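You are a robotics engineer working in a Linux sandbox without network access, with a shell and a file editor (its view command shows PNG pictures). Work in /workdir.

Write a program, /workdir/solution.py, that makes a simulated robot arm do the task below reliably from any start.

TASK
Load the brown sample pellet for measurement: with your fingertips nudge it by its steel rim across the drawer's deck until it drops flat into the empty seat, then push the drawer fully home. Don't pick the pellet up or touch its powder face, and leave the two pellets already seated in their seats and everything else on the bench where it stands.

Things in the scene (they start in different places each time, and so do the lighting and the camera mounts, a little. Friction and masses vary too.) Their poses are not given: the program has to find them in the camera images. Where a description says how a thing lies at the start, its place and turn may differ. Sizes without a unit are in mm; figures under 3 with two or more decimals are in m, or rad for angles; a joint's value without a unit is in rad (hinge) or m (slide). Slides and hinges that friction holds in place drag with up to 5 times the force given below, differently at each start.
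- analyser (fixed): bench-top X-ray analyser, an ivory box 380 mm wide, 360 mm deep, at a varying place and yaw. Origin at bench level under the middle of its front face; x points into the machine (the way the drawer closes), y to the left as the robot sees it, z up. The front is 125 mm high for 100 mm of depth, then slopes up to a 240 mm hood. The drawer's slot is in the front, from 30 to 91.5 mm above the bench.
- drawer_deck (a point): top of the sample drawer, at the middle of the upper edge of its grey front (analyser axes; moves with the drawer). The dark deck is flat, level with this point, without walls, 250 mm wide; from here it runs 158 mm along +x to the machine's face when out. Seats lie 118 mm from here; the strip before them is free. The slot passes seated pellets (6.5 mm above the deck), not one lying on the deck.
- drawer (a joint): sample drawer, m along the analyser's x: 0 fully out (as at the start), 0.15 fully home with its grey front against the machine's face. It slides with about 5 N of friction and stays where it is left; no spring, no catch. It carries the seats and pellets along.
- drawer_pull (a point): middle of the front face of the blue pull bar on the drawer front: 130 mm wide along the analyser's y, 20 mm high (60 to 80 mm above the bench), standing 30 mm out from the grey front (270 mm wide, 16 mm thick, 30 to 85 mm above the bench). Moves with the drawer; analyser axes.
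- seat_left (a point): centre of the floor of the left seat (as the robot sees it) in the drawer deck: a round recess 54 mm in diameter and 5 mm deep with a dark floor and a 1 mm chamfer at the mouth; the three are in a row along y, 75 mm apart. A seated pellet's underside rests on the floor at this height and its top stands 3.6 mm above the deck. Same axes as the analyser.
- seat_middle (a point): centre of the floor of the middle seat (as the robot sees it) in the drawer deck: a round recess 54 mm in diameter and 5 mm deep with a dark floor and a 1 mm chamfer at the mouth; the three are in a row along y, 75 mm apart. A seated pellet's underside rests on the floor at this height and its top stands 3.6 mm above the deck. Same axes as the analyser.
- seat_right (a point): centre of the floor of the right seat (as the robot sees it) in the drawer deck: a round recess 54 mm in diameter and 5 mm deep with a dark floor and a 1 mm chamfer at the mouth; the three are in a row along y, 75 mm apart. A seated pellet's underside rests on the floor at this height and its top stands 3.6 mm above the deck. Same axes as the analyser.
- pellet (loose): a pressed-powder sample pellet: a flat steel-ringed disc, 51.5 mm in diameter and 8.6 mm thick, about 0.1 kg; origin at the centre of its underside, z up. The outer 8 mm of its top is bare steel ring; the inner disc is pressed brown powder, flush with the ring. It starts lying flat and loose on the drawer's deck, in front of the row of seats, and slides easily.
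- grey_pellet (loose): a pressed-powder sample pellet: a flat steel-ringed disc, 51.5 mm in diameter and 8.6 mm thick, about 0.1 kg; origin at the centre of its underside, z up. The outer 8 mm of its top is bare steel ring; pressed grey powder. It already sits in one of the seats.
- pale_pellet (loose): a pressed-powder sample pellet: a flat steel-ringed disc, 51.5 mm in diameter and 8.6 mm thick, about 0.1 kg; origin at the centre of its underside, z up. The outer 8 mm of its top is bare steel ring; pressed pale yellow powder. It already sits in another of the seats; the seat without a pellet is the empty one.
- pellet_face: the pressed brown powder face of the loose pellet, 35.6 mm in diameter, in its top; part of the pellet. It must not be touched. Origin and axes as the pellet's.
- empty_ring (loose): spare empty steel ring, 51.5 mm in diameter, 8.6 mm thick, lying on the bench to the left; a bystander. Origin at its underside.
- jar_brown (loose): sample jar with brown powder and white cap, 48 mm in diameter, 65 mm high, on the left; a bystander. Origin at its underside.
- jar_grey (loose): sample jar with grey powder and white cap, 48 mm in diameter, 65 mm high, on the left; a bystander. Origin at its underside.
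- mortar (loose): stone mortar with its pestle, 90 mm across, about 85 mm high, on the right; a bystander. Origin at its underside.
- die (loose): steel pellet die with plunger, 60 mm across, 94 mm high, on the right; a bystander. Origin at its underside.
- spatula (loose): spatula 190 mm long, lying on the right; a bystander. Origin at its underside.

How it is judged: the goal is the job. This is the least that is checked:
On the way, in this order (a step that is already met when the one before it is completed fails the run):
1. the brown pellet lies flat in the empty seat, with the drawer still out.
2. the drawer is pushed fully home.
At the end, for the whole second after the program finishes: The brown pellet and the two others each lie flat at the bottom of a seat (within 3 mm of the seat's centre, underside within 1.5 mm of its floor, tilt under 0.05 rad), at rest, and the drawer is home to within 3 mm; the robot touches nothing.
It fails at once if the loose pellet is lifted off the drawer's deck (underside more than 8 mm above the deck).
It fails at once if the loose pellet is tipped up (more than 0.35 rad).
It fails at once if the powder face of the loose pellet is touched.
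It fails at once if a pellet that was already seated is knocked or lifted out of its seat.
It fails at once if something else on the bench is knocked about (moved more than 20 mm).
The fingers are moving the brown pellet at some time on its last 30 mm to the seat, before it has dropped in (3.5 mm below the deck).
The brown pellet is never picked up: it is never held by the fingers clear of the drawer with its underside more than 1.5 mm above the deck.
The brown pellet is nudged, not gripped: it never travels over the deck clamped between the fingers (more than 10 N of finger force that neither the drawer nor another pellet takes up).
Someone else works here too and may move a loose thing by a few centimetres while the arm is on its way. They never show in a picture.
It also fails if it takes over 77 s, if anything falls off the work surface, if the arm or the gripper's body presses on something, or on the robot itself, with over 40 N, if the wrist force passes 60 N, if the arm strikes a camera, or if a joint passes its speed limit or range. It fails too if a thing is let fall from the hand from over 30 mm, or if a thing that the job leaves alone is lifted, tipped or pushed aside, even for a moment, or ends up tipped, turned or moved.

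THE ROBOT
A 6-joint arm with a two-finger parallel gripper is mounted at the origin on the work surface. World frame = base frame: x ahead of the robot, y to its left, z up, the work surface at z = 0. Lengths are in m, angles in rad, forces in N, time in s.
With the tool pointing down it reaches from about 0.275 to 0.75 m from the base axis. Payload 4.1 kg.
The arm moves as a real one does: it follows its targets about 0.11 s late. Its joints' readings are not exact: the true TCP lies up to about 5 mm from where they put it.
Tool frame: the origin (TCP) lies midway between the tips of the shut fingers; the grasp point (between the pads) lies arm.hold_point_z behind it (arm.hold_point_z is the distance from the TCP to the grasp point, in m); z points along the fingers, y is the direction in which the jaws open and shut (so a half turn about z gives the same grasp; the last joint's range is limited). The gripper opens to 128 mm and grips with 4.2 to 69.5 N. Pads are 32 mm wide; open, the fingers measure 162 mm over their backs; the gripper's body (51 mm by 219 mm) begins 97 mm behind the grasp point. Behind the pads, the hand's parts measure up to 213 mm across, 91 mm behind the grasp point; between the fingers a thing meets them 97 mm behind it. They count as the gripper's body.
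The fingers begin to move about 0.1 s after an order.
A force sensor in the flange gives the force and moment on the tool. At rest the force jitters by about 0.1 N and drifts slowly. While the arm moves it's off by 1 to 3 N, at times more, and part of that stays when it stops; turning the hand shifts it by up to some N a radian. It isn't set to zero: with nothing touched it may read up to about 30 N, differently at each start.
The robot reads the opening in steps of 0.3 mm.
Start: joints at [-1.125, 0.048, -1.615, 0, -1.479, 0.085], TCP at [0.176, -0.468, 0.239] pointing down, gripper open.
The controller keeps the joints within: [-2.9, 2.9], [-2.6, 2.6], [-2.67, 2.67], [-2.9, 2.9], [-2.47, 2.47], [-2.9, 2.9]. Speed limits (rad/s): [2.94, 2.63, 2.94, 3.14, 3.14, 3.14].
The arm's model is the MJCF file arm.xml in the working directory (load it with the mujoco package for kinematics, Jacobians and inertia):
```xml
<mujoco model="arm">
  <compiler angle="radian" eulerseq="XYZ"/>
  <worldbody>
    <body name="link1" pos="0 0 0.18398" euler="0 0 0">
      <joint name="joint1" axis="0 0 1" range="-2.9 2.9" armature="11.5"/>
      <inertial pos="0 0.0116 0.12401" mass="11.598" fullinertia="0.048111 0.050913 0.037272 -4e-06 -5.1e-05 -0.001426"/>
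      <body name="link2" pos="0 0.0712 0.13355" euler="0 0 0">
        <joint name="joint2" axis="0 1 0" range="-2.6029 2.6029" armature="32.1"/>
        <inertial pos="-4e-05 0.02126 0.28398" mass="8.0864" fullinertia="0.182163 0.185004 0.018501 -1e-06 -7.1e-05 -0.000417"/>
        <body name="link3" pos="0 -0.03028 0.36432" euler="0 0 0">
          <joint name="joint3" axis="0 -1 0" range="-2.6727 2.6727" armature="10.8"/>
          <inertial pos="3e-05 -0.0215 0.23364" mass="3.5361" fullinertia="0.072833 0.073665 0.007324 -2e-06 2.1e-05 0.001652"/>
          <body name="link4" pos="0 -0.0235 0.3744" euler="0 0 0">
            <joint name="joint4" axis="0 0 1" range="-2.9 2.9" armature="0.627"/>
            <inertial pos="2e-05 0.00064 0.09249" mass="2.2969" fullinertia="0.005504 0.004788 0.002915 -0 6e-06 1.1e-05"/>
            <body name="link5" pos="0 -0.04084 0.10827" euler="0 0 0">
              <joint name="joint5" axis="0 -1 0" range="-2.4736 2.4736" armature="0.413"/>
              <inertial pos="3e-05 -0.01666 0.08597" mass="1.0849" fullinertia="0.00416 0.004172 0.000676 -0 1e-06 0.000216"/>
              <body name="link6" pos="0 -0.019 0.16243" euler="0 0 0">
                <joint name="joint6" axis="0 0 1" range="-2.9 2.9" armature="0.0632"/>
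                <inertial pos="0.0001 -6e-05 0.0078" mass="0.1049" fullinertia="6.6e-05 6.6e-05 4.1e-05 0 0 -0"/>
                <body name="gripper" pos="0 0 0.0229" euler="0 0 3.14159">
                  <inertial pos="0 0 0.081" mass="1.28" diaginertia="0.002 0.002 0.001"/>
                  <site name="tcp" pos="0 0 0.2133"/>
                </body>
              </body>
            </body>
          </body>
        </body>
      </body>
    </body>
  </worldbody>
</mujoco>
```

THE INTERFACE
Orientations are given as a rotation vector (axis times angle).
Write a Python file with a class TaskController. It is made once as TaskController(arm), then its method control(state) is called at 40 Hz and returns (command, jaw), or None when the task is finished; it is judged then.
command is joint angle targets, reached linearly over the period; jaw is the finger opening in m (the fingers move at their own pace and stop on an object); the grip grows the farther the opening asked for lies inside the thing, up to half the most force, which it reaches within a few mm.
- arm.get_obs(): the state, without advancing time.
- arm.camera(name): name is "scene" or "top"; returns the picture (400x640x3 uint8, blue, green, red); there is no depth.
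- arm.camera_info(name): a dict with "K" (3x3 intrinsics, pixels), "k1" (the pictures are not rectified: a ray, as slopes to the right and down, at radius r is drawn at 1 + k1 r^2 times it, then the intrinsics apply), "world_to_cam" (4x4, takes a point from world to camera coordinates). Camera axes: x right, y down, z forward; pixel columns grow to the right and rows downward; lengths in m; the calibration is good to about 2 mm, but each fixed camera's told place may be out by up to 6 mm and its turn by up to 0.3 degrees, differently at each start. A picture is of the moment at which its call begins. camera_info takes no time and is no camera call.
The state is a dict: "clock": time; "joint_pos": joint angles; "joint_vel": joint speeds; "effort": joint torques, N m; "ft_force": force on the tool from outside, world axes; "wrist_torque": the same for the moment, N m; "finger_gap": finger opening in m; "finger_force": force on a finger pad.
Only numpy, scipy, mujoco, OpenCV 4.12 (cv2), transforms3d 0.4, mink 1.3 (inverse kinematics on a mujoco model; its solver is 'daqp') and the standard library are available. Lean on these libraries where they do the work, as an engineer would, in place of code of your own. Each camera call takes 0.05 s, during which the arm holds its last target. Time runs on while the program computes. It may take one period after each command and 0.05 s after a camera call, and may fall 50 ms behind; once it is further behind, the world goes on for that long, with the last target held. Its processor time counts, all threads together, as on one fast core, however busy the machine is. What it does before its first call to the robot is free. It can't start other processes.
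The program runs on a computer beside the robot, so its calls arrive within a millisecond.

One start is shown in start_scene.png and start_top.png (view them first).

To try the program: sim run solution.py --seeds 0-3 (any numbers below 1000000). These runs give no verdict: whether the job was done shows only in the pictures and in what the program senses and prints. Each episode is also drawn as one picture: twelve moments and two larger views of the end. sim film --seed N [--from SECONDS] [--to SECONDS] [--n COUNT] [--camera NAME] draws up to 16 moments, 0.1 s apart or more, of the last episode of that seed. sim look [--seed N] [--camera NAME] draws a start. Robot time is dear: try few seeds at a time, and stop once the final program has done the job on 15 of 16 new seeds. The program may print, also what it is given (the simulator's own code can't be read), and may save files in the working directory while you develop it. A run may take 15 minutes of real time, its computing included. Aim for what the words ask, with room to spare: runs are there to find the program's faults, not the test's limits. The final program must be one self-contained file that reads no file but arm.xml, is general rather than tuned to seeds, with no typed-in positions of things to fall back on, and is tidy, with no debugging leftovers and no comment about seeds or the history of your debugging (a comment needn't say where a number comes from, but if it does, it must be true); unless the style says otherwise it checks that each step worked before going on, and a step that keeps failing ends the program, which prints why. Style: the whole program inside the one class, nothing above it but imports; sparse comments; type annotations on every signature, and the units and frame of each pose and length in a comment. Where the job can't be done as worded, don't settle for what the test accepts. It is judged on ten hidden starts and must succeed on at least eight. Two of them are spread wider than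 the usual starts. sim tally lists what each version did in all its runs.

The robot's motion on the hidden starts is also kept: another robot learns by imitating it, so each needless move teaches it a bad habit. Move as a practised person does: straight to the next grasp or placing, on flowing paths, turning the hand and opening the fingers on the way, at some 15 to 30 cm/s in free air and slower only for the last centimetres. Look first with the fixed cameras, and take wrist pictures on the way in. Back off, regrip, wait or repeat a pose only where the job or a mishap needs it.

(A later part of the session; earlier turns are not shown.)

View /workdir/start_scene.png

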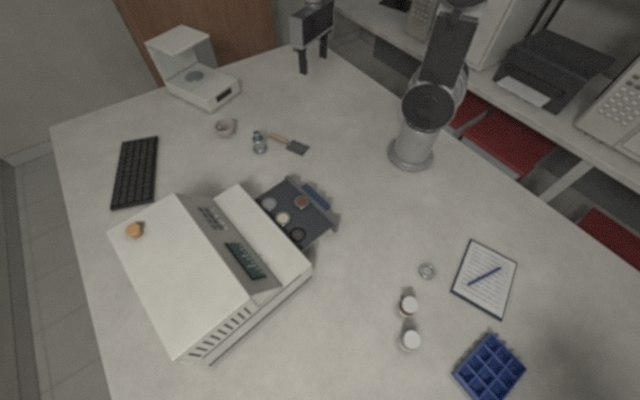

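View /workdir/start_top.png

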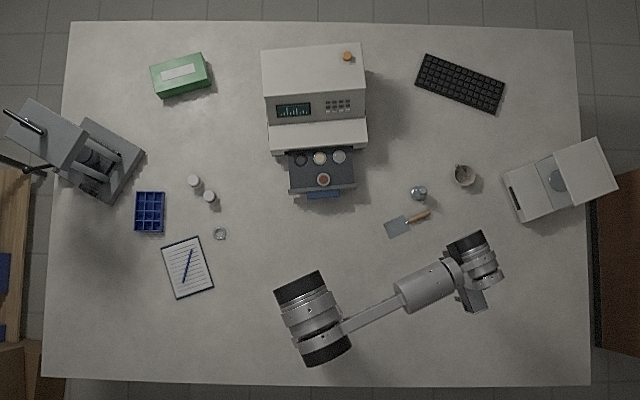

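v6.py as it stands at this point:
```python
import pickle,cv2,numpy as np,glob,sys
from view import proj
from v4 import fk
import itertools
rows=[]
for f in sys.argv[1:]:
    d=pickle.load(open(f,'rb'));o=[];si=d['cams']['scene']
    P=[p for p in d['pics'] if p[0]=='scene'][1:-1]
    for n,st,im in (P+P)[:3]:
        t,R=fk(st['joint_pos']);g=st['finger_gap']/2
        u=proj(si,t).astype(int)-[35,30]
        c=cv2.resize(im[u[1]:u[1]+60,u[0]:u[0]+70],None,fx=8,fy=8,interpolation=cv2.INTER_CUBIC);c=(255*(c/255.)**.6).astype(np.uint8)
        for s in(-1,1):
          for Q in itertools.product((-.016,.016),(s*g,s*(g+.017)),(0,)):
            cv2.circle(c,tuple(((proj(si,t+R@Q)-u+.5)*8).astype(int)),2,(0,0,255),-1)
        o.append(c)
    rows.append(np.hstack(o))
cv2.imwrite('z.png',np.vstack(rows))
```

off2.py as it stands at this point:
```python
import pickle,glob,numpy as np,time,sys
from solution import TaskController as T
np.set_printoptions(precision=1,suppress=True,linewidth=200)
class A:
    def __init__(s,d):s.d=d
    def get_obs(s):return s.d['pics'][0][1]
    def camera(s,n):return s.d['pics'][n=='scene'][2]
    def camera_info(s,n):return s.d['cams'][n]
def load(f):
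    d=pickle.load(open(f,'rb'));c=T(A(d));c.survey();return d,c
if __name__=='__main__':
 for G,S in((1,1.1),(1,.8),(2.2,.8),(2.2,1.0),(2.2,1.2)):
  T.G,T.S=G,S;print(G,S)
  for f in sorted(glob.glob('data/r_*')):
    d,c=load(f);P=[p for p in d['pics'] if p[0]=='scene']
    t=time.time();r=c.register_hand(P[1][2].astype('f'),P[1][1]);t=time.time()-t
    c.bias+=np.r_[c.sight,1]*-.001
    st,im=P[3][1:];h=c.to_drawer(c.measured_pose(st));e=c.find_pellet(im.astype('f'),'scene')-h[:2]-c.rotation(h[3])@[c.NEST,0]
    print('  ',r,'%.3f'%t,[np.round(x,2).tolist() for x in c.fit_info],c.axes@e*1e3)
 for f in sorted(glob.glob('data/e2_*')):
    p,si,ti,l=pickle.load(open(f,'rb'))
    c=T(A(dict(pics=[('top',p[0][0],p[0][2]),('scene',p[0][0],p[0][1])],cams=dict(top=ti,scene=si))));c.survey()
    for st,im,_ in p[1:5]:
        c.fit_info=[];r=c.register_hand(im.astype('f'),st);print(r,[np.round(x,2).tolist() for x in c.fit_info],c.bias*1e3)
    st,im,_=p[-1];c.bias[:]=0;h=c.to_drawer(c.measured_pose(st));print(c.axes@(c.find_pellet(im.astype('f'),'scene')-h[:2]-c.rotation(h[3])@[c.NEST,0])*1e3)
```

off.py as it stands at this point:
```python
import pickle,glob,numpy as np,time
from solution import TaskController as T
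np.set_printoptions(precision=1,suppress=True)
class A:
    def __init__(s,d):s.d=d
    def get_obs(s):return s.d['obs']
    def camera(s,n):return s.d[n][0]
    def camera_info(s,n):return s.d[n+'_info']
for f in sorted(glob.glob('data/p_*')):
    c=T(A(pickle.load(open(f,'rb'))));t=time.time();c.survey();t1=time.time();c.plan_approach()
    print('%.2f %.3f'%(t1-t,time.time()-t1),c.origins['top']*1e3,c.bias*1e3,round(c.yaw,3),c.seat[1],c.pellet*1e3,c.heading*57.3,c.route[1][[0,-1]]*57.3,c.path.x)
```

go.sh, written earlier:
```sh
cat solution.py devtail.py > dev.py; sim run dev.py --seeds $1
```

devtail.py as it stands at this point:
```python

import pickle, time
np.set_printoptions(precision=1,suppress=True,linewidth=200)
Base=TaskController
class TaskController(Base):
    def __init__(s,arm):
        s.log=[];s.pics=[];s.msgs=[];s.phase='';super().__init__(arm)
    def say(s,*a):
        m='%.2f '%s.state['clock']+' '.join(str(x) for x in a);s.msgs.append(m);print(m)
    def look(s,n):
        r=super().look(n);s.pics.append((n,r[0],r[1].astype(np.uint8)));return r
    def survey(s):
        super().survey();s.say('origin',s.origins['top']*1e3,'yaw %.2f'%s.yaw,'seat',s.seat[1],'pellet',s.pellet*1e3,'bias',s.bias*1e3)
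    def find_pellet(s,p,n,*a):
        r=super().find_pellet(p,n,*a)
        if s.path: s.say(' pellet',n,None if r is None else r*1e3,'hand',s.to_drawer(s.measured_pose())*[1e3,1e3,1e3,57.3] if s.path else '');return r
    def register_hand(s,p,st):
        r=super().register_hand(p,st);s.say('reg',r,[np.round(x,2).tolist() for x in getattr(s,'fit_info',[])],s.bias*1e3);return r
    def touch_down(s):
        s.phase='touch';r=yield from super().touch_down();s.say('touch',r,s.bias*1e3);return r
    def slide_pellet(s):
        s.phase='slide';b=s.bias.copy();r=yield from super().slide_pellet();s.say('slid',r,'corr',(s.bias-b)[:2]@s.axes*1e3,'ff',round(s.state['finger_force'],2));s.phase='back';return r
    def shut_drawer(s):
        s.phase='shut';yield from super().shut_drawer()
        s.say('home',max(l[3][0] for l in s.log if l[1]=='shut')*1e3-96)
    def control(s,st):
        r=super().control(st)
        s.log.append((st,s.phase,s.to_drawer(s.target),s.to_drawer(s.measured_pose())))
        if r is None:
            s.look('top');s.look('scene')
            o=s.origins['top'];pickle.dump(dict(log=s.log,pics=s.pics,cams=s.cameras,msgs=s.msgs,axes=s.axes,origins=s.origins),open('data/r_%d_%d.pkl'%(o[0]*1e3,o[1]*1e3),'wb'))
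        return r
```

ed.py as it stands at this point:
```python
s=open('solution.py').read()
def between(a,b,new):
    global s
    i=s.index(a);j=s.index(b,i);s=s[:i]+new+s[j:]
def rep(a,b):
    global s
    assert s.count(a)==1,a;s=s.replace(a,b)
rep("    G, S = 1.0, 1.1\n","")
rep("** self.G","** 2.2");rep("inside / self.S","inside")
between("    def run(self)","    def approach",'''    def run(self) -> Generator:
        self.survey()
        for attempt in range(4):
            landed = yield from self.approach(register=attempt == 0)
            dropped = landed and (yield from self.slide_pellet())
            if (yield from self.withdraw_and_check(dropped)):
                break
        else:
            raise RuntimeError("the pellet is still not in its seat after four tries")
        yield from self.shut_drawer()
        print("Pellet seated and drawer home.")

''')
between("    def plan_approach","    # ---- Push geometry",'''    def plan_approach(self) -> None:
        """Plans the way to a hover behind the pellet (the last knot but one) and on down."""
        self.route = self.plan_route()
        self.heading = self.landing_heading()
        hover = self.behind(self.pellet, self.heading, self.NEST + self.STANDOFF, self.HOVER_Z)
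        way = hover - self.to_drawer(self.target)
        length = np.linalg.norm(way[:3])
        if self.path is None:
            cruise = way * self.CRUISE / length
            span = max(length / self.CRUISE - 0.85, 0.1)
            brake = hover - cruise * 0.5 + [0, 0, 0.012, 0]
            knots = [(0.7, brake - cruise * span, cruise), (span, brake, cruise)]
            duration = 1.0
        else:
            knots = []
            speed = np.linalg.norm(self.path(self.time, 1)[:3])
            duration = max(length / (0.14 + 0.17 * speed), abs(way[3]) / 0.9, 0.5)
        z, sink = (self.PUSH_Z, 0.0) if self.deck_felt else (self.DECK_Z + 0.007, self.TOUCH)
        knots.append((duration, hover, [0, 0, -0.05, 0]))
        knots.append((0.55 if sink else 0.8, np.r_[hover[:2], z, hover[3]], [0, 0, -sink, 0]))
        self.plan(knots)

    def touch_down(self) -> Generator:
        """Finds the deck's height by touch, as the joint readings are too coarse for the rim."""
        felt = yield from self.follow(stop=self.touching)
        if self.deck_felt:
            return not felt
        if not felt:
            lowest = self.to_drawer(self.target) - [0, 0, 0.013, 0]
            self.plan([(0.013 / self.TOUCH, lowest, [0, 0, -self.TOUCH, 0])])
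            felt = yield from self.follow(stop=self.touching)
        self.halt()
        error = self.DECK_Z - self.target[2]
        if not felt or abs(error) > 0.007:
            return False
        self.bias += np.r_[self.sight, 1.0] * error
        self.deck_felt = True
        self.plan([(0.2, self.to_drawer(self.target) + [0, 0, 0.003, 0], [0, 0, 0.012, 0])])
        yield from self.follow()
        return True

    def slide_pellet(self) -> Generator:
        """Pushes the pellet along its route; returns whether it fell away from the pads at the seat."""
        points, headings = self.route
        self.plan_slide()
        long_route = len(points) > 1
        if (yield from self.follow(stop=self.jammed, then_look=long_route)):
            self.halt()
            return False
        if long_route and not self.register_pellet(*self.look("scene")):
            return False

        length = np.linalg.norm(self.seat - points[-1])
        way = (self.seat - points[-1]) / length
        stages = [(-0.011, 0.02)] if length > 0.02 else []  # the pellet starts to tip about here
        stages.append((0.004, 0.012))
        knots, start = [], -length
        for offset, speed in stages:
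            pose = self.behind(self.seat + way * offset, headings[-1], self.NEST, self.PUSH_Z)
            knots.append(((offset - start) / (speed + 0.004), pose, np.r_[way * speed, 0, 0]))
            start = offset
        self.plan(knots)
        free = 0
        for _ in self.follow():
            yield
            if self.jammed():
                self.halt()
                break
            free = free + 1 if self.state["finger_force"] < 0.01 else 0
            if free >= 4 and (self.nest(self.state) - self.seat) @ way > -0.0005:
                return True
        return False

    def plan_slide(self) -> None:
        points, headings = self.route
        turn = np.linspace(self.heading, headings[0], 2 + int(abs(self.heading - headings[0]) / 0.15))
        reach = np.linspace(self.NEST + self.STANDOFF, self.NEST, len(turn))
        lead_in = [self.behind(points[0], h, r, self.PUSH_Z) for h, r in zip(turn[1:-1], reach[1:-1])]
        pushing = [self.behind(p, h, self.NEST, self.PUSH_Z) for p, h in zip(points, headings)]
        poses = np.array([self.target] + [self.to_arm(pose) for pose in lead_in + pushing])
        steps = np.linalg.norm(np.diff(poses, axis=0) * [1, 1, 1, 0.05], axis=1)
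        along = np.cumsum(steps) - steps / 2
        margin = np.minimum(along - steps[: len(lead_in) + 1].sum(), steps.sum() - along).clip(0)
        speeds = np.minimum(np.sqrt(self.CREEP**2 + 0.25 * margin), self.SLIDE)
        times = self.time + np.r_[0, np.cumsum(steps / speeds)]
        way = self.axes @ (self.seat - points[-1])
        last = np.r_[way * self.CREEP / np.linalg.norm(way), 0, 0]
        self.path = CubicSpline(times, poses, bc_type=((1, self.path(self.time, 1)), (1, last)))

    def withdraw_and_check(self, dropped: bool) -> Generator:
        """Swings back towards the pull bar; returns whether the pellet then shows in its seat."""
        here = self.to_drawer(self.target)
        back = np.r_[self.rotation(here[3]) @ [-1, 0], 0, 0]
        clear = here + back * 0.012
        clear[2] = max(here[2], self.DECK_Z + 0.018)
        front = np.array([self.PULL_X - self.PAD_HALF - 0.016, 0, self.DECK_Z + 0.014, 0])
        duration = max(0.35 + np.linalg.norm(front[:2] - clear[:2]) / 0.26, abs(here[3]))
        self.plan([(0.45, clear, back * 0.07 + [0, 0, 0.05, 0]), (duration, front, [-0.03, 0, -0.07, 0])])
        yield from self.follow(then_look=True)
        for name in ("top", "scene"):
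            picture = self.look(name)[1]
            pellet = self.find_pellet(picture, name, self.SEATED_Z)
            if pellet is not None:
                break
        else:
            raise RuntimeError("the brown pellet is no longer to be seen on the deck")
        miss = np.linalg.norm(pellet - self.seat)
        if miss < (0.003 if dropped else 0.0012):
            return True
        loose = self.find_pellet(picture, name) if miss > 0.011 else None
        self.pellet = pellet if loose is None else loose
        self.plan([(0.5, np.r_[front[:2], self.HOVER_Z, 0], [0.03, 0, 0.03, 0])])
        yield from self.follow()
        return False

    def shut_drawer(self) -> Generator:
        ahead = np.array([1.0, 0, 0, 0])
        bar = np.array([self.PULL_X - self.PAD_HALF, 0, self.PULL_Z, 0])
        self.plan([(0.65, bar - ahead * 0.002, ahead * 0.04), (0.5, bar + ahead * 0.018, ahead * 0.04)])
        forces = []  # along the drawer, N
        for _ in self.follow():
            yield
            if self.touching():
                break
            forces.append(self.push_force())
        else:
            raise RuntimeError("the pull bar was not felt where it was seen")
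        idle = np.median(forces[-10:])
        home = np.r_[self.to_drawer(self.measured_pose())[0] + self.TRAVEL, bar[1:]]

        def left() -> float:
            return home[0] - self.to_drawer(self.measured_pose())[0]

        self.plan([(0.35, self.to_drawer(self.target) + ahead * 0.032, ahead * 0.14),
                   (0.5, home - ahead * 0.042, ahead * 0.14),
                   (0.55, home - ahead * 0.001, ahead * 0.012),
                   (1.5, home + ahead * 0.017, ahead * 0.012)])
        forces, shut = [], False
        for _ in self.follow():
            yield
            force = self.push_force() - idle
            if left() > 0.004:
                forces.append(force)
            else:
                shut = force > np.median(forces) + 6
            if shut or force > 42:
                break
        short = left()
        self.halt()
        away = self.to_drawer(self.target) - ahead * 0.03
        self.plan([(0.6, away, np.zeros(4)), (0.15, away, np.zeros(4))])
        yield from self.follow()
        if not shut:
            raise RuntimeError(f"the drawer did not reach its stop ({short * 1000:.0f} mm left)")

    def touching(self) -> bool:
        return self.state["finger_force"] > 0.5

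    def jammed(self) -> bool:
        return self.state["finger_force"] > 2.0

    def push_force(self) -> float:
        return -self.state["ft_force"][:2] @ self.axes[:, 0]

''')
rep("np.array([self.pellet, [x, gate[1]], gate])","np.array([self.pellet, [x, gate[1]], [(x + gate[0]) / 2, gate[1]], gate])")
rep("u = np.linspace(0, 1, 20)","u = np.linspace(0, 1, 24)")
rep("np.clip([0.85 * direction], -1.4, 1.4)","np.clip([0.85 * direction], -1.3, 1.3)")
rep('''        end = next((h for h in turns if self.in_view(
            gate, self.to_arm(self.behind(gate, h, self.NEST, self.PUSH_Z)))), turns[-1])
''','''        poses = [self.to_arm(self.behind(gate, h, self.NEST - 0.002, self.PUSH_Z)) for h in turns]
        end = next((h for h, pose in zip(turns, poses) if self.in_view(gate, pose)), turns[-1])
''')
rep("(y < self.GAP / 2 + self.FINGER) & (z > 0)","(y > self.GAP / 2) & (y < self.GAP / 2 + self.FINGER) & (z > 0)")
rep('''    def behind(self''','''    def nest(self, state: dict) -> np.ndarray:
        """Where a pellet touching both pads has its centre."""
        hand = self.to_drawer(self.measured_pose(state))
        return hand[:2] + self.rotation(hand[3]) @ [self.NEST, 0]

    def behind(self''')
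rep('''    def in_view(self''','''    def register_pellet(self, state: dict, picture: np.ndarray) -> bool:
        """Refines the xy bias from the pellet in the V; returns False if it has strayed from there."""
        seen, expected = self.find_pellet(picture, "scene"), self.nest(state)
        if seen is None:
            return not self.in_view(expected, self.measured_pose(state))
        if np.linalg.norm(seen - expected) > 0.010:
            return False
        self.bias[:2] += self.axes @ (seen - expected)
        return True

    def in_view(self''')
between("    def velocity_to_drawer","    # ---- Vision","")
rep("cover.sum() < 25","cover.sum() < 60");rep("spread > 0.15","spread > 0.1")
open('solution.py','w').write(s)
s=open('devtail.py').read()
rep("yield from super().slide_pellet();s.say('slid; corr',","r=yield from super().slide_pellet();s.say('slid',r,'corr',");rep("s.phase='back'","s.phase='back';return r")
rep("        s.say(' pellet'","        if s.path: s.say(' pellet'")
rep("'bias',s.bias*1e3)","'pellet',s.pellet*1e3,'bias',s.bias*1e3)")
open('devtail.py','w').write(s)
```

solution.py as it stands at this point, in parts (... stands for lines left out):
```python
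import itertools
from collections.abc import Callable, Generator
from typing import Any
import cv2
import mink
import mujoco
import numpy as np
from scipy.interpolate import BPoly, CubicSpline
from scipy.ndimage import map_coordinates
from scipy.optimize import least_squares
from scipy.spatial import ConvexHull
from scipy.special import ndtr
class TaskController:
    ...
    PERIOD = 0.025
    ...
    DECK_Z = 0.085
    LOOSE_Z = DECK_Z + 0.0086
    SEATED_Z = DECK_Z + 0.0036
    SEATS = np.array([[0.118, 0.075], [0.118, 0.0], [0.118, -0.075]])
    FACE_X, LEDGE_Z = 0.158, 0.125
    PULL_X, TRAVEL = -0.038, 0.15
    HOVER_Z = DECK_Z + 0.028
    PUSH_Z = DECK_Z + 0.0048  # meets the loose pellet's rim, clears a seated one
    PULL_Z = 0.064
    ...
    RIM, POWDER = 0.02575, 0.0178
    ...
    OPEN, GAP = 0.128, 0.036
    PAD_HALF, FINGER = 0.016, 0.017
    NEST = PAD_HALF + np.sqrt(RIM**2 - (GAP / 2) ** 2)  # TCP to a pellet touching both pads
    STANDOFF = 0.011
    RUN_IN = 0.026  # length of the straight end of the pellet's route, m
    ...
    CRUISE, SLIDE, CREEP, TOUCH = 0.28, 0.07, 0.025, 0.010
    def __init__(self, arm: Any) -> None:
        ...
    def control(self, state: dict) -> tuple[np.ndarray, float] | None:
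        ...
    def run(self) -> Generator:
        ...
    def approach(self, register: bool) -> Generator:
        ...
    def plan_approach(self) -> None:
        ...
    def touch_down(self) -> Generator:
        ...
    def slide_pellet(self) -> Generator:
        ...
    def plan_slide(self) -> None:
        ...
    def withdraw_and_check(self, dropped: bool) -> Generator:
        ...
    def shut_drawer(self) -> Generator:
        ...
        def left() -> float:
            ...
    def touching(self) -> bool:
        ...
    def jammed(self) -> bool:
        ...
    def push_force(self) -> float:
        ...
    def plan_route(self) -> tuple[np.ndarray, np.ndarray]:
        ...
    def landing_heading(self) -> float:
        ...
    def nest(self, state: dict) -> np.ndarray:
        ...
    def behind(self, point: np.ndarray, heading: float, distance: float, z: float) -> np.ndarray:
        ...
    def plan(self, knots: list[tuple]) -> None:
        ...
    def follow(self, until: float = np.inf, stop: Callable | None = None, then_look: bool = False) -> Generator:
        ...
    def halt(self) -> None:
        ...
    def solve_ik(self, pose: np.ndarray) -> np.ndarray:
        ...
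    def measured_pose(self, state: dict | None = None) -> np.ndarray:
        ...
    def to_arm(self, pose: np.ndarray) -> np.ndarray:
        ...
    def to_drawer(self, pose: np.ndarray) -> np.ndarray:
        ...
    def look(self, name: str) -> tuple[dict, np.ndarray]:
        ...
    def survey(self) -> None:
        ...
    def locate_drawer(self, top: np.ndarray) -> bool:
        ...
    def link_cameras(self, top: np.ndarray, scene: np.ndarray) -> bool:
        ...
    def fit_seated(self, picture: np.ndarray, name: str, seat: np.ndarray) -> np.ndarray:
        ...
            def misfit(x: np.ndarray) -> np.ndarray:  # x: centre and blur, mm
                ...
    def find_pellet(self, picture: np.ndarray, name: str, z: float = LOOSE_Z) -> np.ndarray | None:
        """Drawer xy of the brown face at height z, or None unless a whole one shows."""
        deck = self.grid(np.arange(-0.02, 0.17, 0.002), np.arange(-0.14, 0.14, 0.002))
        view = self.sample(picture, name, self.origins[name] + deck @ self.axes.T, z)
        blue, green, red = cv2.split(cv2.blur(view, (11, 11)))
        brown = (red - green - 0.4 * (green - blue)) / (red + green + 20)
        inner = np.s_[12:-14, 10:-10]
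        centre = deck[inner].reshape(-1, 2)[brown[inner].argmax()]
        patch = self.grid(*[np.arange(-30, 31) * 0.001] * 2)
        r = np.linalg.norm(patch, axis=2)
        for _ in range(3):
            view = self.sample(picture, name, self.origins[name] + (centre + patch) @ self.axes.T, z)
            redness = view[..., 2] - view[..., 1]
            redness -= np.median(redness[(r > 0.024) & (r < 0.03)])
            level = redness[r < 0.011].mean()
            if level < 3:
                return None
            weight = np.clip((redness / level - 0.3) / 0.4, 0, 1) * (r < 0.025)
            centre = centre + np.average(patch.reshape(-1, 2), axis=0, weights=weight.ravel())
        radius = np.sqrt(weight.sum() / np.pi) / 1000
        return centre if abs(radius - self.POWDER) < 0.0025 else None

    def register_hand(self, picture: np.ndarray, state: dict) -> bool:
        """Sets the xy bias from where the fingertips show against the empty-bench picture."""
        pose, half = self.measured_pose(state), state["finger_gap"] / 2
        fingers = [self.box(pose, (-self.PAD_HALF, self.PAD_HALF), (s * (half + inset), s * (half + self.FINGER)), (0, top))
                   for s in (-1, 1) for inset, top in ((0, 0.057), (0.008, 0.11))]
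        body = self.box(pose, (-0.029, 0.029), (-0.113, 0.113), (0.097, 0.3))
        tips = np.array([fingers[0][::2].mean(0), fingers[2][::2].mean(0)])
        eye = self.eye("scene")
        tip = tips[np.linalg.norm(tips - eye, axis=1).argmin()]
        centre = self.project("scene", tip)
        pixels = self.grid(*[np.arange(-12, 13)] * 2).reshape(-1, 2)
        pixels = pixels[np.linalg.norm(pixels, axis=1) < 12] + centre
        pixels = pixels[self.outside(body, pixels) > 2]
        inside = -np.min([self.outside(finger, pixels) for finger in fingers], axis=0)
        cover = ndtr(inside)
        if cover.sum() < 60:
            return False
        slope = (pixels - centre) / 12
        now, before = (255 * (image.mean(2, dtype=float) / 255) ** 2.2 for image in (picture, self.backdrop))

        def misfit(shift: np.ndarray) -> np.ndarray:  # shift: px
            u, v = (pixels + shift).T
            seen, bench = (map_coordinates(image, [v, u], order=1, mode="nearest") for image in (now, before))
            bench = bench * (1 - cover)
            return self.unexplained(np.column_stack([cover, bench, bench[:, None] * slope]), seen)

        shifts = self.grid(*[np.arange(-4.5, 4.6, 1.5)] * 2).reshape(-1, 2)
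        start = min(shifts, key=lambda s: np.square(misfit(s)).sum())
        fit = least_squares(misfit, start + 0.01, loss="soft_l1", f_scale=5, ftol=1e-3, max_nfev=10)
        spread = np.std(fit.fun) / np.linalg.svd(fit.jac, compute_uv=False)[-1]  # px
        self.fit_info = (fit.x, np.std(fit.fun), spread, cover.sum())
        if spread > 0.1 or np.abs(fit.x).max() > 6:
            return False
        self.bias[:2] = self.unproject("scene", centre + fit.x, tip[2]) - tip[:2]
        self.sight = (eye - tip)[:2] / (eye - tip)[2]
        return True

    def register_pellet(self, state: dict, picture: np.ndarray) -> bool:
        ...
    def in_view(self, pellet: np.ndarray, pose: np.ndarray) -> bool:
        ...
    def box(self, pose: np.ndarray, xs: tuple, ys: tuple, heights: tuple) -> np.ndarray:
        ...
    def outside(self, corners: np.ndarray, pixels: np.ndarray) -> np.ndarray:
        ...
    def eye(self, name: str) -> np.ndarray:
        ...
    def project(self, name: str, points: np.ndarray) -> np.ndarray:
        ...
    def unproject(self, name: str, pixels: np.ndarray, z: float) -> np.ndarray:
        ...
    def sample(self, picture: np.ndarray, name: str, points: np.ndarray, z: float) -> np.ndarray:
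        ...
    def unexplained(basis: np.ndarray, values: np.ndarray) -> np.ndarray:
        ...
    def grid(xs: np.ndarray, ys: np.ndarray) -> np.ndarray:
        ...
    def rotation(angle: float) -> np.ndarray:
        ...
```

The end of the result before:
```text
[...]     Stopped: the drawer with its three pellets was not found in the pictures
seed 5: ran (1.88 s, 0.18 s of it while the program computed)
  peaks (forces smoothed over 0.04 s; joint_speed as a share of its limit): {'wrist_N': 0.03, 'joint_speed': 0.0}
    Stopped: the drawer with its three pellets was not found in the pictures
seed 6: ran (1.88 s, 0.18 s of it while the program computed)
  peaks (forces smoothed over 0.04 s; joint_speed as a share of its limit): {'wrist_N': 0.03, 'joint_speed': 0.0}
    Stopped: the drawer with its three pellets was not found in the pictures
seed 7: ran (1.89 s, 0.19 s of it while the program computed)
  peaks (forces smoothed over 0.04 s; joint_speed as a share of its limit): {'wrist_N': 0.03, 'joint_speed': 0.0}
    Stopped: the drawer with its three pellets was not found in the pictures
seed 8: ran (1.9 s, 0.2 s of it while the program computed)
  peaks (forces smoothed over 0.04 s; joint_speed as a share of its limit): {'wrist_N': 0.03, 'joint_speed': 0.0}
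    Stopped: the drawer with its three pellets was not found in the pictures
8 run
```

```bash
cd /workdir; sed -i "s/ if s.path else '');return r/)\n        return r/" devtail.py; rm data/r_*; sh go.sh 1-8 | grep -v -e drawn -e printed
```

```text
seed 1: ran (13.52 s, 0.07 s of it while the program computed)
  peaks (forces smoothed over 0.04 s; joint_speed as a share of its limit): {'wrist_N': 22.22, 'joint_speed': 0.29}
    0.00 origin [465.  -24.8] yaw 0.18 seat 0.0 pellet [ 39.4 -27.8] bias [ 4.  -4.9  0. ]
    1.57 reg True [[0.38, 1.83], 2.35, 0.03, 138.03] [5.2 7.9 0. ]
    1.57  pellet scene [ 40.  -28.1] hand [-170.2 -194.4  185.8  -20.7]
    2.62  pellet scene [ 40.2 -28. ] hand [  0.4 -52.7 120.1  32.7]
    4.00 touch True [ 4.4  6.9 -1.1]
    5.78  pellet scene [85.6  1.6] hand [54.  -0.1 89.9  1.1]
    7.28 slid True corr [-2.8  1. ] ff 0.0
    8.62  pellet top [117.1   0.8] hand [-66.    0.1 109.   -0. ]
    12.12 home -0.03713568706180581
    Pellet seated and drawer home.
seed 2: ran (14.82 s, 0.07 s of it while the program computed)
  peaks (forces smoothed over 0.04 s; joint_speed as a share of its limit): {'wrist_N': 21.93, 'joint_speed': 0.36}
    0.00 origin [512.7 -23.5] yaw -0.17 seat 0.075 pellet [ 40.2 -29.4] bias [-5.4  3.5  0. ]
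    1.62 reg True [[1.72, 1.38], 3.05, 0.04, 131.28] [0.2 9.8 0. ]
    1.62  pellet scene [ 41.7 -29.7] hand [-105.5 -256.9  184.7    1. ]
    2.67  pellet scene [ 41.6 -29.7] hand [ 13.1 -66.7 120.6  53.1]
    4.15 touch True [-0.6  8.8 -1.1]
    7.05  pellet scene [87.  78.2] hand [54.7 74.1 89.8  2.3]
    8.53 slid True corr [-2.1  2.7] ff 0.0
    9.95  pellet top [116.9  75.2] hand [-66.9   1.  108.8  -0. ]
    13.43 home -0.5037789068998961
    Pellet seated and drawer home.
seed 3: ran (13.75 s, 0.07 s of it while the program computed)
  peaks (forces smoothed over 0.04 s; joint_speed as a share of its limit): {'wrist_N': 22.96, 'joint_speed': 0.34}
    0.00 origin [482.3 -47.3] yaw 0.03 seat -0.075 pellet [ 52.1 -38.4] bias [0.3 4.1 0. ]
    1.70 reg True [[0.24, 0.65], 2.52, 0.04, 135.43] [1.4 3.1 0. ]
    1.70  pellet scene [ 52.  -38.7] hand [-131.8 -189.2  182.6  -55.5]
    2.50  pellet scene [ 52.1 -38.5] hand [ -2.1 -30.5 135.4 -44.3]
    4.28 touch True [ 0.8  2.1 -1.1]
    6.08  pellet scene [ 88. -72.] hand [ 54.2 -74.4  89.9  -2.2]
    7.47 slid True corr [-0.6  3.7] ff 0.0
    8.88  pellet top [117.6 -75.2] hand [-65.4  -1.4 110.1   0.1]
    12.35 home -0.7587700726699325
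    Pellet seated and drawer home.
seed 4: ran (14.27 s, 0.07 s of it while the program computed)
  peaks (forces smoothed over 0.04 s; joint_speed as a share of its limit): {'wrist_N': 23.04, 'joint_speed': 0.33}
    0.00 origin [535.9 137. ] yaw -0.17 seat 0.0 pellet [52.9 28.6] bias [1.2 1.1 0. ]
    2.52 reg True [[1.75, -0.41], 3.37, 0.04, 103.52] [-5.   2.6  0. ]
    2.52  pellet scene [52.6 28. ] hand [ -74.8 -166.6  165.4  -45.2]
    3.12  pellet scene [51.7 28.1] hand [-15.2 -12.5 140.7 -40.6]
    5.09 touch True [-5.6  2.  -1.2]
    6.77  pellet scene [87.4  3.4] hand [54.5  0.2 90.1 -1.5]
    8.12 slid True corr [-1.5  4.1] ff 0.0
    9.44  pellet top [118.6  -0.1] hand [-65.4  -0.1 110.6   0.1]
    12.87 home -1.2525778612831289
    Pellet seated and drawer home.
seed 5: ran (14.39 s, 0.07 s of it while the program computed)
  peaks (forces smoothed over 0.04 s; joint_speed as a share of its limit): {'wrist_N': 23.02, 'joint_speed': 0.36}
    0.00 origin [460.4  61.2] yaw -0.09 seat 0.075 pellet [48.8 -0.4] bias [ 0.9 -0.9  0. ]
    1.87 reg True [[-0.18, -0.25], 2.42, 0.03, 128.67] [-0.3 -1.3  0. ]
    1.87  pellet scene [48.8 -0.2] hand [ -86.5 -244.9  177.5    4.7]
    2.97  pellet scene [48.7 -0. ] hand [ 19.6 -37.1 119.8  51.5]
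    4.34 touch True [-1.  -2.1 -1.1]
    6.79  pellet scene [87.5 78.9] hand [54.6 73.8 89.7  2.6]
    8.14 slid True corr [-1.4  3.5] ff 0.0
    9.54  pellet top [117.5  75.2] hand [-65.6   1.5 109.8  -0. ]
    12.99 home -1.8095367943175802
    Pellet seated and drawer home.
seed 6: ran (13.86 s, 0.08 s of it while the program computed)
  peaks (forces smoothed over 0.04 s; joint_speed as a share of its limit): {'wrist_N': 24.52, 'joint_speed': 0.35}
    0.00 origin [503.3 -24.4] yaw -0.05 seat 0.075 pellet [49.6 28.3] bias [2.2 2.8 0. ]
    1.83 reg True [[-0.12, 0.73], 3.66, 0.04, 129.23] [2.6 2.4 0. ]
    1.83  pellet scene [49.7 28.1] hand [-117.  -193.9  178.8   -0.7]
    2.93  pellet scene [50.4 30. ] hand [ 17.1  -5.2 119.4  45.8]
    4.23 touch True [ 1.9  1.5 -1.1]
    6.26  pellet scene [87.4 78.7] hand [54.4 74.4 89.8  2.2]
    7.61 slid True corr [-1.3  3. ] ff 0.0
    9.01  pellet top [116.6  75.5] hand [-65.7   1.5 109.9  -0.1]
    12.46 home -2.1304437975781667
    Pellet seated and drawer home.
seed 7: ran (14.2 s, 0.07 s of it while the program computed)
  peaks (forces smoothed over 0.04 s; joint_speed as a share of its limit): {'wrist_N': 18.02, 'joint_speed': 0.3}
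    0.00 origin [530.4 199.9] yaw -0.11 seat 0.0 pellet [46.6 24.4] bias [-2.6  1.6  0. ]
    2.67 reg True [[2.51, -0.23], 2.08, 0.02, 96.15] [-5.9  4.3  0. ]
    2.67  pellet scene [47.5 24.7] hand [ -81.9 -170.4  163.1  -41.7]
    3.77  pellet scene [47.3 24.7] hand [  8.2  49.  119.8 -33.5]
    5.10 touch True [-6.5  3.8 -1.1]
    6.72  pellet scene [87.7  0.9] hand [53.8  0.2 90.1 -1.4]
    8.12 slid True corr [-0.5  1.5] ff 0.0
    9.47  pellet top [117.8   0.1] hand [-67.   -0.1 109.2   0.2]
    12.80 home -0.39141592349648135
    Pellet seated and drawer home.
seed 8: ran (13.17 s, 0.07 s of it while the program computed)
  peaks (forces smoothed over 0.04 s; joint_speed as a share of its limit): {'wrist_N': 24.07, 'joint_speed': 0.26}
    0.00 origin [504.9  42.5] yaw 0.11 seat -0.075 pellet [ 51.3 -78.2] bias [1.8 0.9 0. ]
    1.77 reg True [[-0.4, 0.32], 6.6, 0.06, 135.19] [2.1 0.2 0. ]
    1.77  pellet scene [ 52.6 -77.4] hand [-161.5 -250.4  180.7  -28.9]
    2.90  pellet scene [ 52.4 -77.4] hand [  6.1 -82.2 119.7   4.7]
    4.28 touch True [ 1.3 -0.8 -1.1]
    5.55  pellet scene [ 89.8 -71.8] hand [ 54.  -75.1  89.1   0.2]
    6.90 slid True corr [1.4 3.2] ff 0.0
    8.30  pellet top [118.3 -75.3] hand [-65.7  -1.1 110.    0.1]
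    11.78 home -0.7441594873188961
    Pellet seated and drawer home.
8 run
```

```bash
cd /workdir; cat > st.py <<'E'
import pickle,glob,numpy as np,sys
np.set_printoptions(precision=2,suppress=True,linewidth=220)
for f in sorted(glob.glob('data/r_*')):
    d=pickle.load(open(f,'rb'));L=d['log']
    sl=[l for l in L if l[1]=='slide'];sh=[l for l in L if l[1]=='shut' and -45<l[3][0]*1e3<90 and l[0]['finger_force']>1]
    if not sl or not sh: continue
    ff=np.array([l[0]['finger_force'] for l in sh]);t=np.array([l[0]['clock'] for l in L]);P=np.array([l[3][:3] for l in L]);v=np.linalg.norm(np.diff(P,axis=0),axis=1)/np.diff(t)
    print(f[7:-4],'drag %.1f max %.1f'%(np.median(ff),ff.max()),'z',np.array([min(l[3][2] for l in sl[14:]),max(l[3][2] for l in sl[14:])])*1e3,'vmax %.2f'%v[3:].max(),np.array([l[0]['finger_force'] for l in sl[-32::2]]))
print(np.array(v[::4]))
E
python st.py; python v6.py data/r_503* data/r_530* data/r_535* data/r_504*
```

View /workdir/z.png

```text
460_61 drag 5.9 max 6.1 z [89.28 90.64] vmax 0.30 [0.13 0.13 0.15 0.17 0.19 0.2  0.22 0.23 0.14 0.02 0.   0.   0.   0.   0.   0.  ]
464_-24 drag 6.4 max 6.6 z [89.31 90.6 ] vmax 0.76 [0.17 0.17 0.17 0.16 0.17 0.16 0.17 0.12 0.02 0.02 0.   0.   0.03 0.01 0.02 0.  ]
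482_-47 drag 6.4 max 6.6 z [89.1  90.75] vmax 0.30 [0.14 0.18 0.19 0.21 0.21 0.2  0.2  0.18 0.09 0.02 0.01 0.01 0.   0.   0.01 0.  ]
503_-24 drag 5.8 max 6.0 z [89.26 90.71] vmax 0.30 [0.16 0.17 0.18 0.21 0.23 0.24 0.23 0.23 0.2  0.06 0.02 0.01 0.01 0.01 0.02 0.01]
504_42 drag 6.4 max 6.6 z [89.09 90.8 ] vmax 0.30 [0.09 0.1  0.12 0.13 0.14 0.14 0.13 0.13 0.08 0.01 0.   0.   0.   0.   0.   0.  ]
512_-23 drag 6.1 max 6.3 z [89.22 90.65] vmax 0.62 [0.16 0.19 0.2  0.19 0.17 0.19 0.18 0.1  0.01 0.   0.   0.05 0.01 0.01 0.02 0.  ]
530_199 drag 3.3 max 3.4 z [89.12 90.8 ] vmax 0.36 [0.16 0.17 0.19 0.21 0.21 0.2  0.2  0.21 0.22 0.07 0.01 0.01 0.   0.   0.01 0.  ]
535_136 drag 6.4 max 6.6 z [89.18 90.79] vmax 0.32 [0.1  0.1  0.11 0.13 0.14 0.14 0.14 0.13 0.11 0.03 0.   0.   0.   0.   0.   0.  ]
[0.   0.   0.02 0.06 0.12 0.18 0.23 0.27 0.28 0.28 0.28 0.28 0.28 0.28 0.28 0.28 0.28 0.28 0.28 0.28 0.28 0.28 0.28 0.28 0.25 0.28 0.29 0.28 0.27 0.26 0.19 0.16 0.1  0.06 0.05 0.04 0.05 0.06 0.05 0.03 0.01 0.01 0.01
 0.01 0.01 0.01 0.07 0.   0.01 0.02 0.03 0.04 0.03 0.03 0.03 0.04 0.05 0.06 0.07 0.06 0.06 0.05 0.05 0.04 0.04 0.03 0.02 0.01 0.03 0.04 0.04 0.03 0.02 0.02 0.02 0.02 0.02 0.01 0.01 0.01 0.01 0.03 0.07 0.09 0.1  0.14
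 0.2  0.25 0.26 0.23 0.17 0.1  0.08 0.1  0.09 0.08 0.07 0.06 0.05 0.   0.04 0.07 0.11 0.14 0.15 0.15 0.15 0.14 0.14 0.13 0.11 0.07 0.04 0.01 0.   0.01 0.01 0.   0.   0.   0.06 0.1  0.1  0.05 0.01]
```

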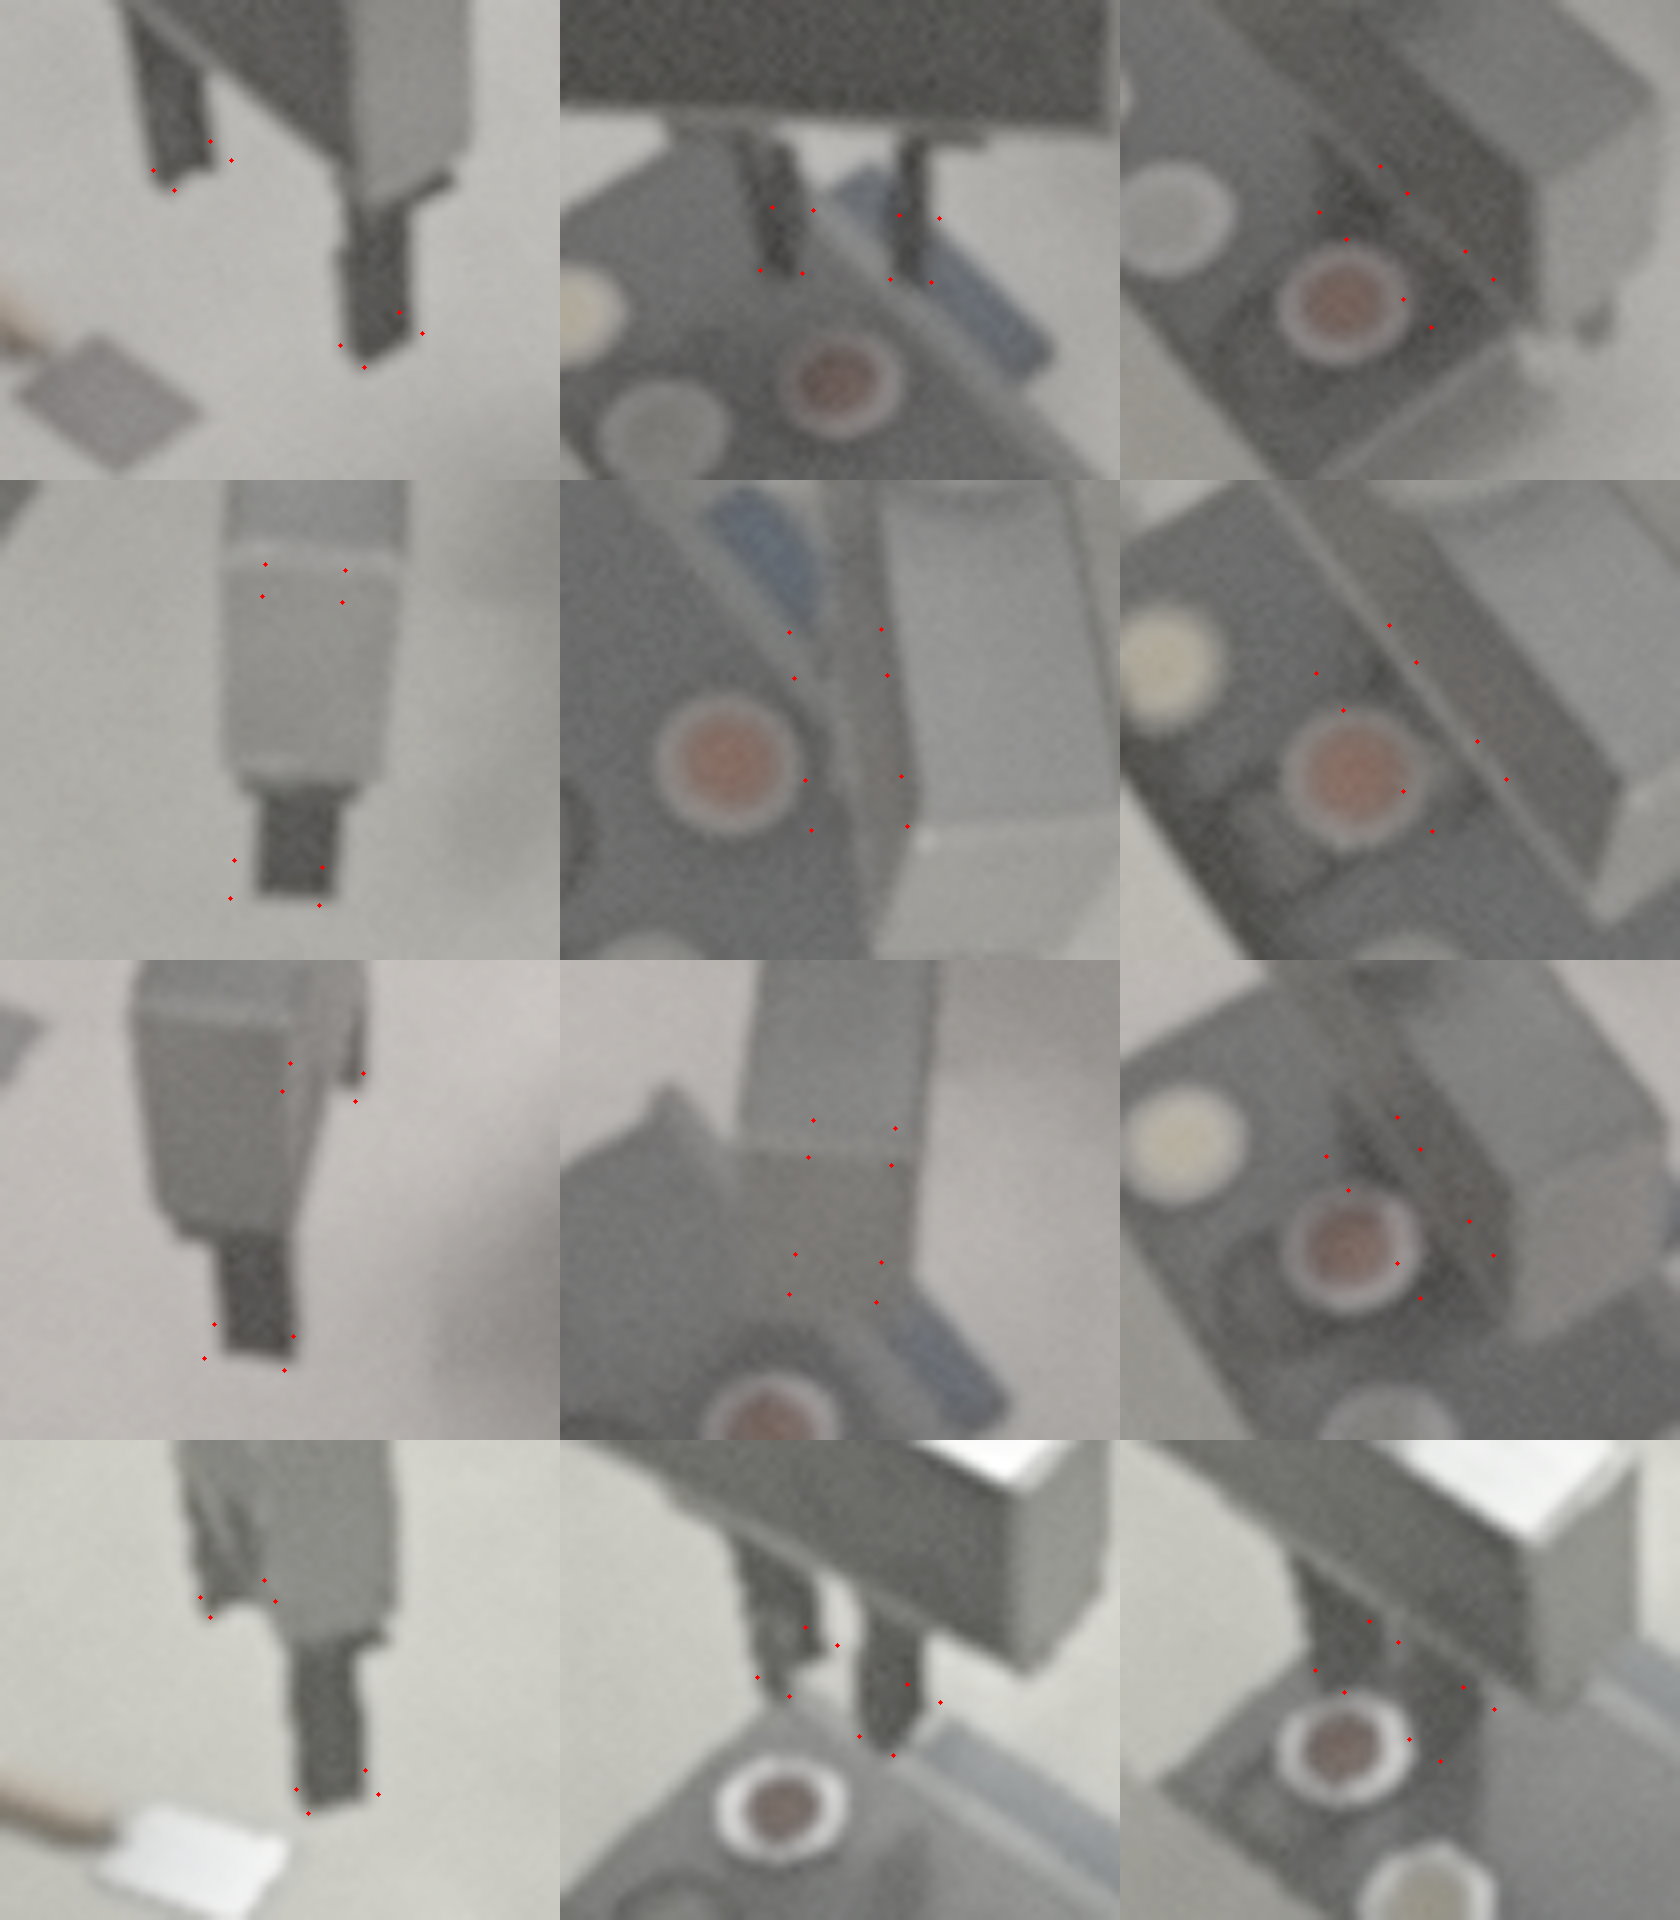

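```bash
cd /workdir; cat > off3.py <<'E'
from off2 import *
import cv2
def fp(c,pic,centre,G,mode,lo,hi):
    patch=c.grid(*[np.arange(-30,31)*.001]*2);r=np.linalg.norm(patch,axis=2)
    for _ in range(3):
        v=c.sample(pic,'scene',c.origins['scene']+(centre+patch)@c.axes.T,c.LOOSE_Z).astype(float);v=(v/255)**G
        ring=(r>.024)&(r<.03)
        ref=v[...,1] if 'g' in mode else (v[...,1]+v[...,0])/2
        if 'w' in mode: red=v[...,2]-ref*np.median((v[...,2]/ref)[ring])
        else: red=v[...,2]-ref;red-=np.median(red[ring])
        if 'n' in mode: red=red/v[...,2]
        if 's' in mode: red=red/np.sqrt(v[...,2])
        w=np.clip((red/red[r<.011].mean()-lo)/(hi-lo),0,1)*(r<.025)
        centre=centre+np.average(patch.reshape(-1,2),axis=0,weights=w.ravel())
    return centre,np.sqrt(w.sum()/np.pi)
D=[load(f) for f in sorted(glob.glob('data/r_*')+glob.glob('old/r_*'))]
for G in(1,2.2):
 for mode in('g','gw','w','gwn','wn','ws'):
  for lo,hi in((.3,.7),(.15,.55)):
    E=[];Rr=[];F=[]
    for d,c in D:
        P=[p[2].astype('f') for p in d['pics'] if p[0]=='scene'][:3]
        x=[fp(c,p,c.pellet,G,mode,lo,hi) for p in P];E.append(x[2][0]-x[0][0]);Rr+=[k[1] for k in x];F.append(x[0][0]-c.pellet)
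    E=np.linalg.norm(E,axis=1)*1e3;print(G,mode,lo,'rms %.2f max %.2f'%(np.sqrt((E**2).mean()),E.max()),'init',np.mean(F,0)*1e3,np.std(F,0)*1e3,'r %.1f %.1f'%(min(Rr),max(Rr)))
E
OMP_NUM_THREADS=1 python off3.py
```

```text
1 g 0.3 rms 0.69 max 1.86 init [ 0.4 -0.2] [0.5 0.3] r 15.3 17.3
1 g 0.15 rms 0.64 max 1.68 init [ 0.4 -0.2] [0.5 0.3] r 17.7 19.8
1 gw 0.3 rms 0.54 max 1.42 init [ 0.4 -0.3] [0.6 0.3] r 15.4 16.9
1 gw 0.15 rms 0.53 max 1.32 init [ 0.4 -0.3] [0.6 0.3] r 17.8 19.4
1 w 0.3 rms 0.48 max 1.18 init [ 0.4 -0.3] [0.6 0.3] r 15.1 16.9
1 w 0.15 rms 0.47 max 1.12 init [ 0.4 -0.4] [0.6 0.3] r 17.3 19.3
1 gwn 0.3 rms 0.45 max 0.98 init [ 0.4 -0.4] [0.7 0.4] r 13.7 17.2
1 gwn 0.15 rms 0.51 max 1.08 init [ 0.3 -0.5] [0.7 0.4] r 15.6 19.7
1 wn 0.3 rms 0.43 max 0.93 init [ 0.4 -0.5] [0.7 0.4] r 13.5 17.1
1 wn 0.15 rms 0.50 max 1.06 init [ 0.3 -0.5] [0.7 0.4] r 15.3 19.6
1 ws 0.3 rms 0.42 max 0.97 init [ 0.4 -0.4] [0.7 0.4] r 14.2 17.0
1 ws 0.15 rms 0.46 max 1.04 init [ 0.4 -0.4] [0.7 0.4] r 16.3 19.4
2.2 g 0.3 rms 1.32 max 3.64 init [0.5 0.2] [0.4 0.3] r 17.5 20.9
2.2 g 0.15 rms 0.93 max 2.63 init [0.5 0.1] [0.4 0.3] r 19.8 22.6
2.2 gw 0.3 rms 0.94 max 2.45 init [ 0.4 -0. ] [0.5 0.2] r 17.1 21.0
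2.2 gw 0.15 rms 0.68 max 1.78 init [ 0.4 -0.1] [0.5 0.2] r 19.4 22.3
2.2 w 0.3 rms 0.83 max 2.08 init [ 0.4 -0.1] [0.5 0.2] r 17.2 19.9
2.2 w 0.15 rms 0.58 max 1.45 init [ 0.4 -0.2] [0.5 0.3] r 19.5 21.4
2.2 gwn 0.3 rms 0.46 max 0.97 init [ 0.4 -0.5] [0.7 0.4] r 13.9 17.8
2.2 gwn 0.15 rms 0.53 max 1.13 init [ 0.3 -0.5] [0.7 0.4] r 15.9 20.2
2.2 wn 0.3 rms 0.44 max 0.94 init [ 0.4 -0.5] [0.7 0.4] r 13.8 17.9
2.2 wn 0.15 rms 0.52 max 1.11 init [ 0.3 -0.5] [0.7 0.4] r 15.7 20.3
2.2 ws 0.3 rms 0.50 max 1.25 init [ 0.4 -0.3] [0.6 0.3] r 15.8 17.6
2.2 ws 0.15 rms 0.48 max 1.15 init [ 0.4 -0.3] [0.6 0.3] r 18.0 19.9
```

```bash
cd /workdir; cat > ed2.py <<'E'
exec(open('ed.py').read().split('rep("    G, S')[0])
between("        patch = self.grid(*[np.arange(-30, 31) * 0.001] * 2)","    def register_hand",'''        patch = self.grid(*[np.arange(-30, 31) * 0.001] * 2)
        offsets, r = patch.reshape(-1, 2), np.linalg.norm(patch, axis=2)
        for _ in range(3):
            view = self.sample(picture, name, self.origins[name] + (centre + patch) @ self.axes.T, z)
            red, rest = view[..., 2], view[..., :2].mean(2) + 1e-3
            redness = red - rest * np.median((red / rest)[(r > 0.024) & (r < 0.03)])
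            level = redness[r < 0.011].mean()
            if level < 3:
                return None
            weights = (np.clip((redness / level - 0.15) / 0.4, 0, 1) * (r < 0.025)).ravel()
            centre = centre + np.average(offsets, axis=0, weights=weights)
        minor, major = 2 * np.sqrt(np.linalg.eigvalsh(np.cov(offsets.T, aweights=weights)))
        self.shape = (minor * 1e3, major * 1e3, 100 * minor / major, level, 100 * brown[inner].max(), 100 * brown[inner][np.linalg.norm(deck[inner] - centre, axis=2) > .03].max())
        whole = minor > 0.85 * self.POWDER and major < 1.3 * self.POWDER and minor > 0.82 * major
        return centre if whole else None

''')
open('solution.py','w').write(s)
E
python ed2.py; cat > off4.py <<'E'
from off2 import *
import off
S={'top':[],'scene':[]}
for f in sorted(glob.glob('data/r_*')+glob.glob('old/r_*')):
    d,c=load(f)
    for n,st,im in d['pics'][:-2]:
        r=c.find_pellet(im.astype('f'),n);S[n].append(c.shape)
        if r is None: print(f,n,st['clock'])
    for n,st,im in d['pics'][-2:]: print(c.find_pellet(im.astype('f'),n),end=' ')
for n in S: print(n,np.min(S[n],0),np.max(S[n],0))
E
OMP_NUM_THREADS=1 python off4.py | tail -4
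```

```text
0.13 0.001 [521.4 -17.9] [ 3.2 -0.6  0. ] -0.183 0.075 [ 31.4 -83.7] 55.97836900689164 [56.   2.9] [0.  0.7 1.6 2.6 3.1]
0.12 0.001 [486.9 -56.2] [1.2 1.1 0. ] -0.141 0.075 [ 30.9 -12.2] 49.49562066459534 [49.5  0. ] [0.  0.7 1.6 2.6 3.2]
None None None None None None None None None None None None None None None None None None None None None None None None top [18.4 18.6 95.6 14.3  9.7  0.4] [19.4 19.6 99.7 31.7 15.   2.1]
scene [16.6 18.3 89.2  9.   4.2 -0.4] [19.2 20.5 99.8 26.7 11.9  2.9]
```

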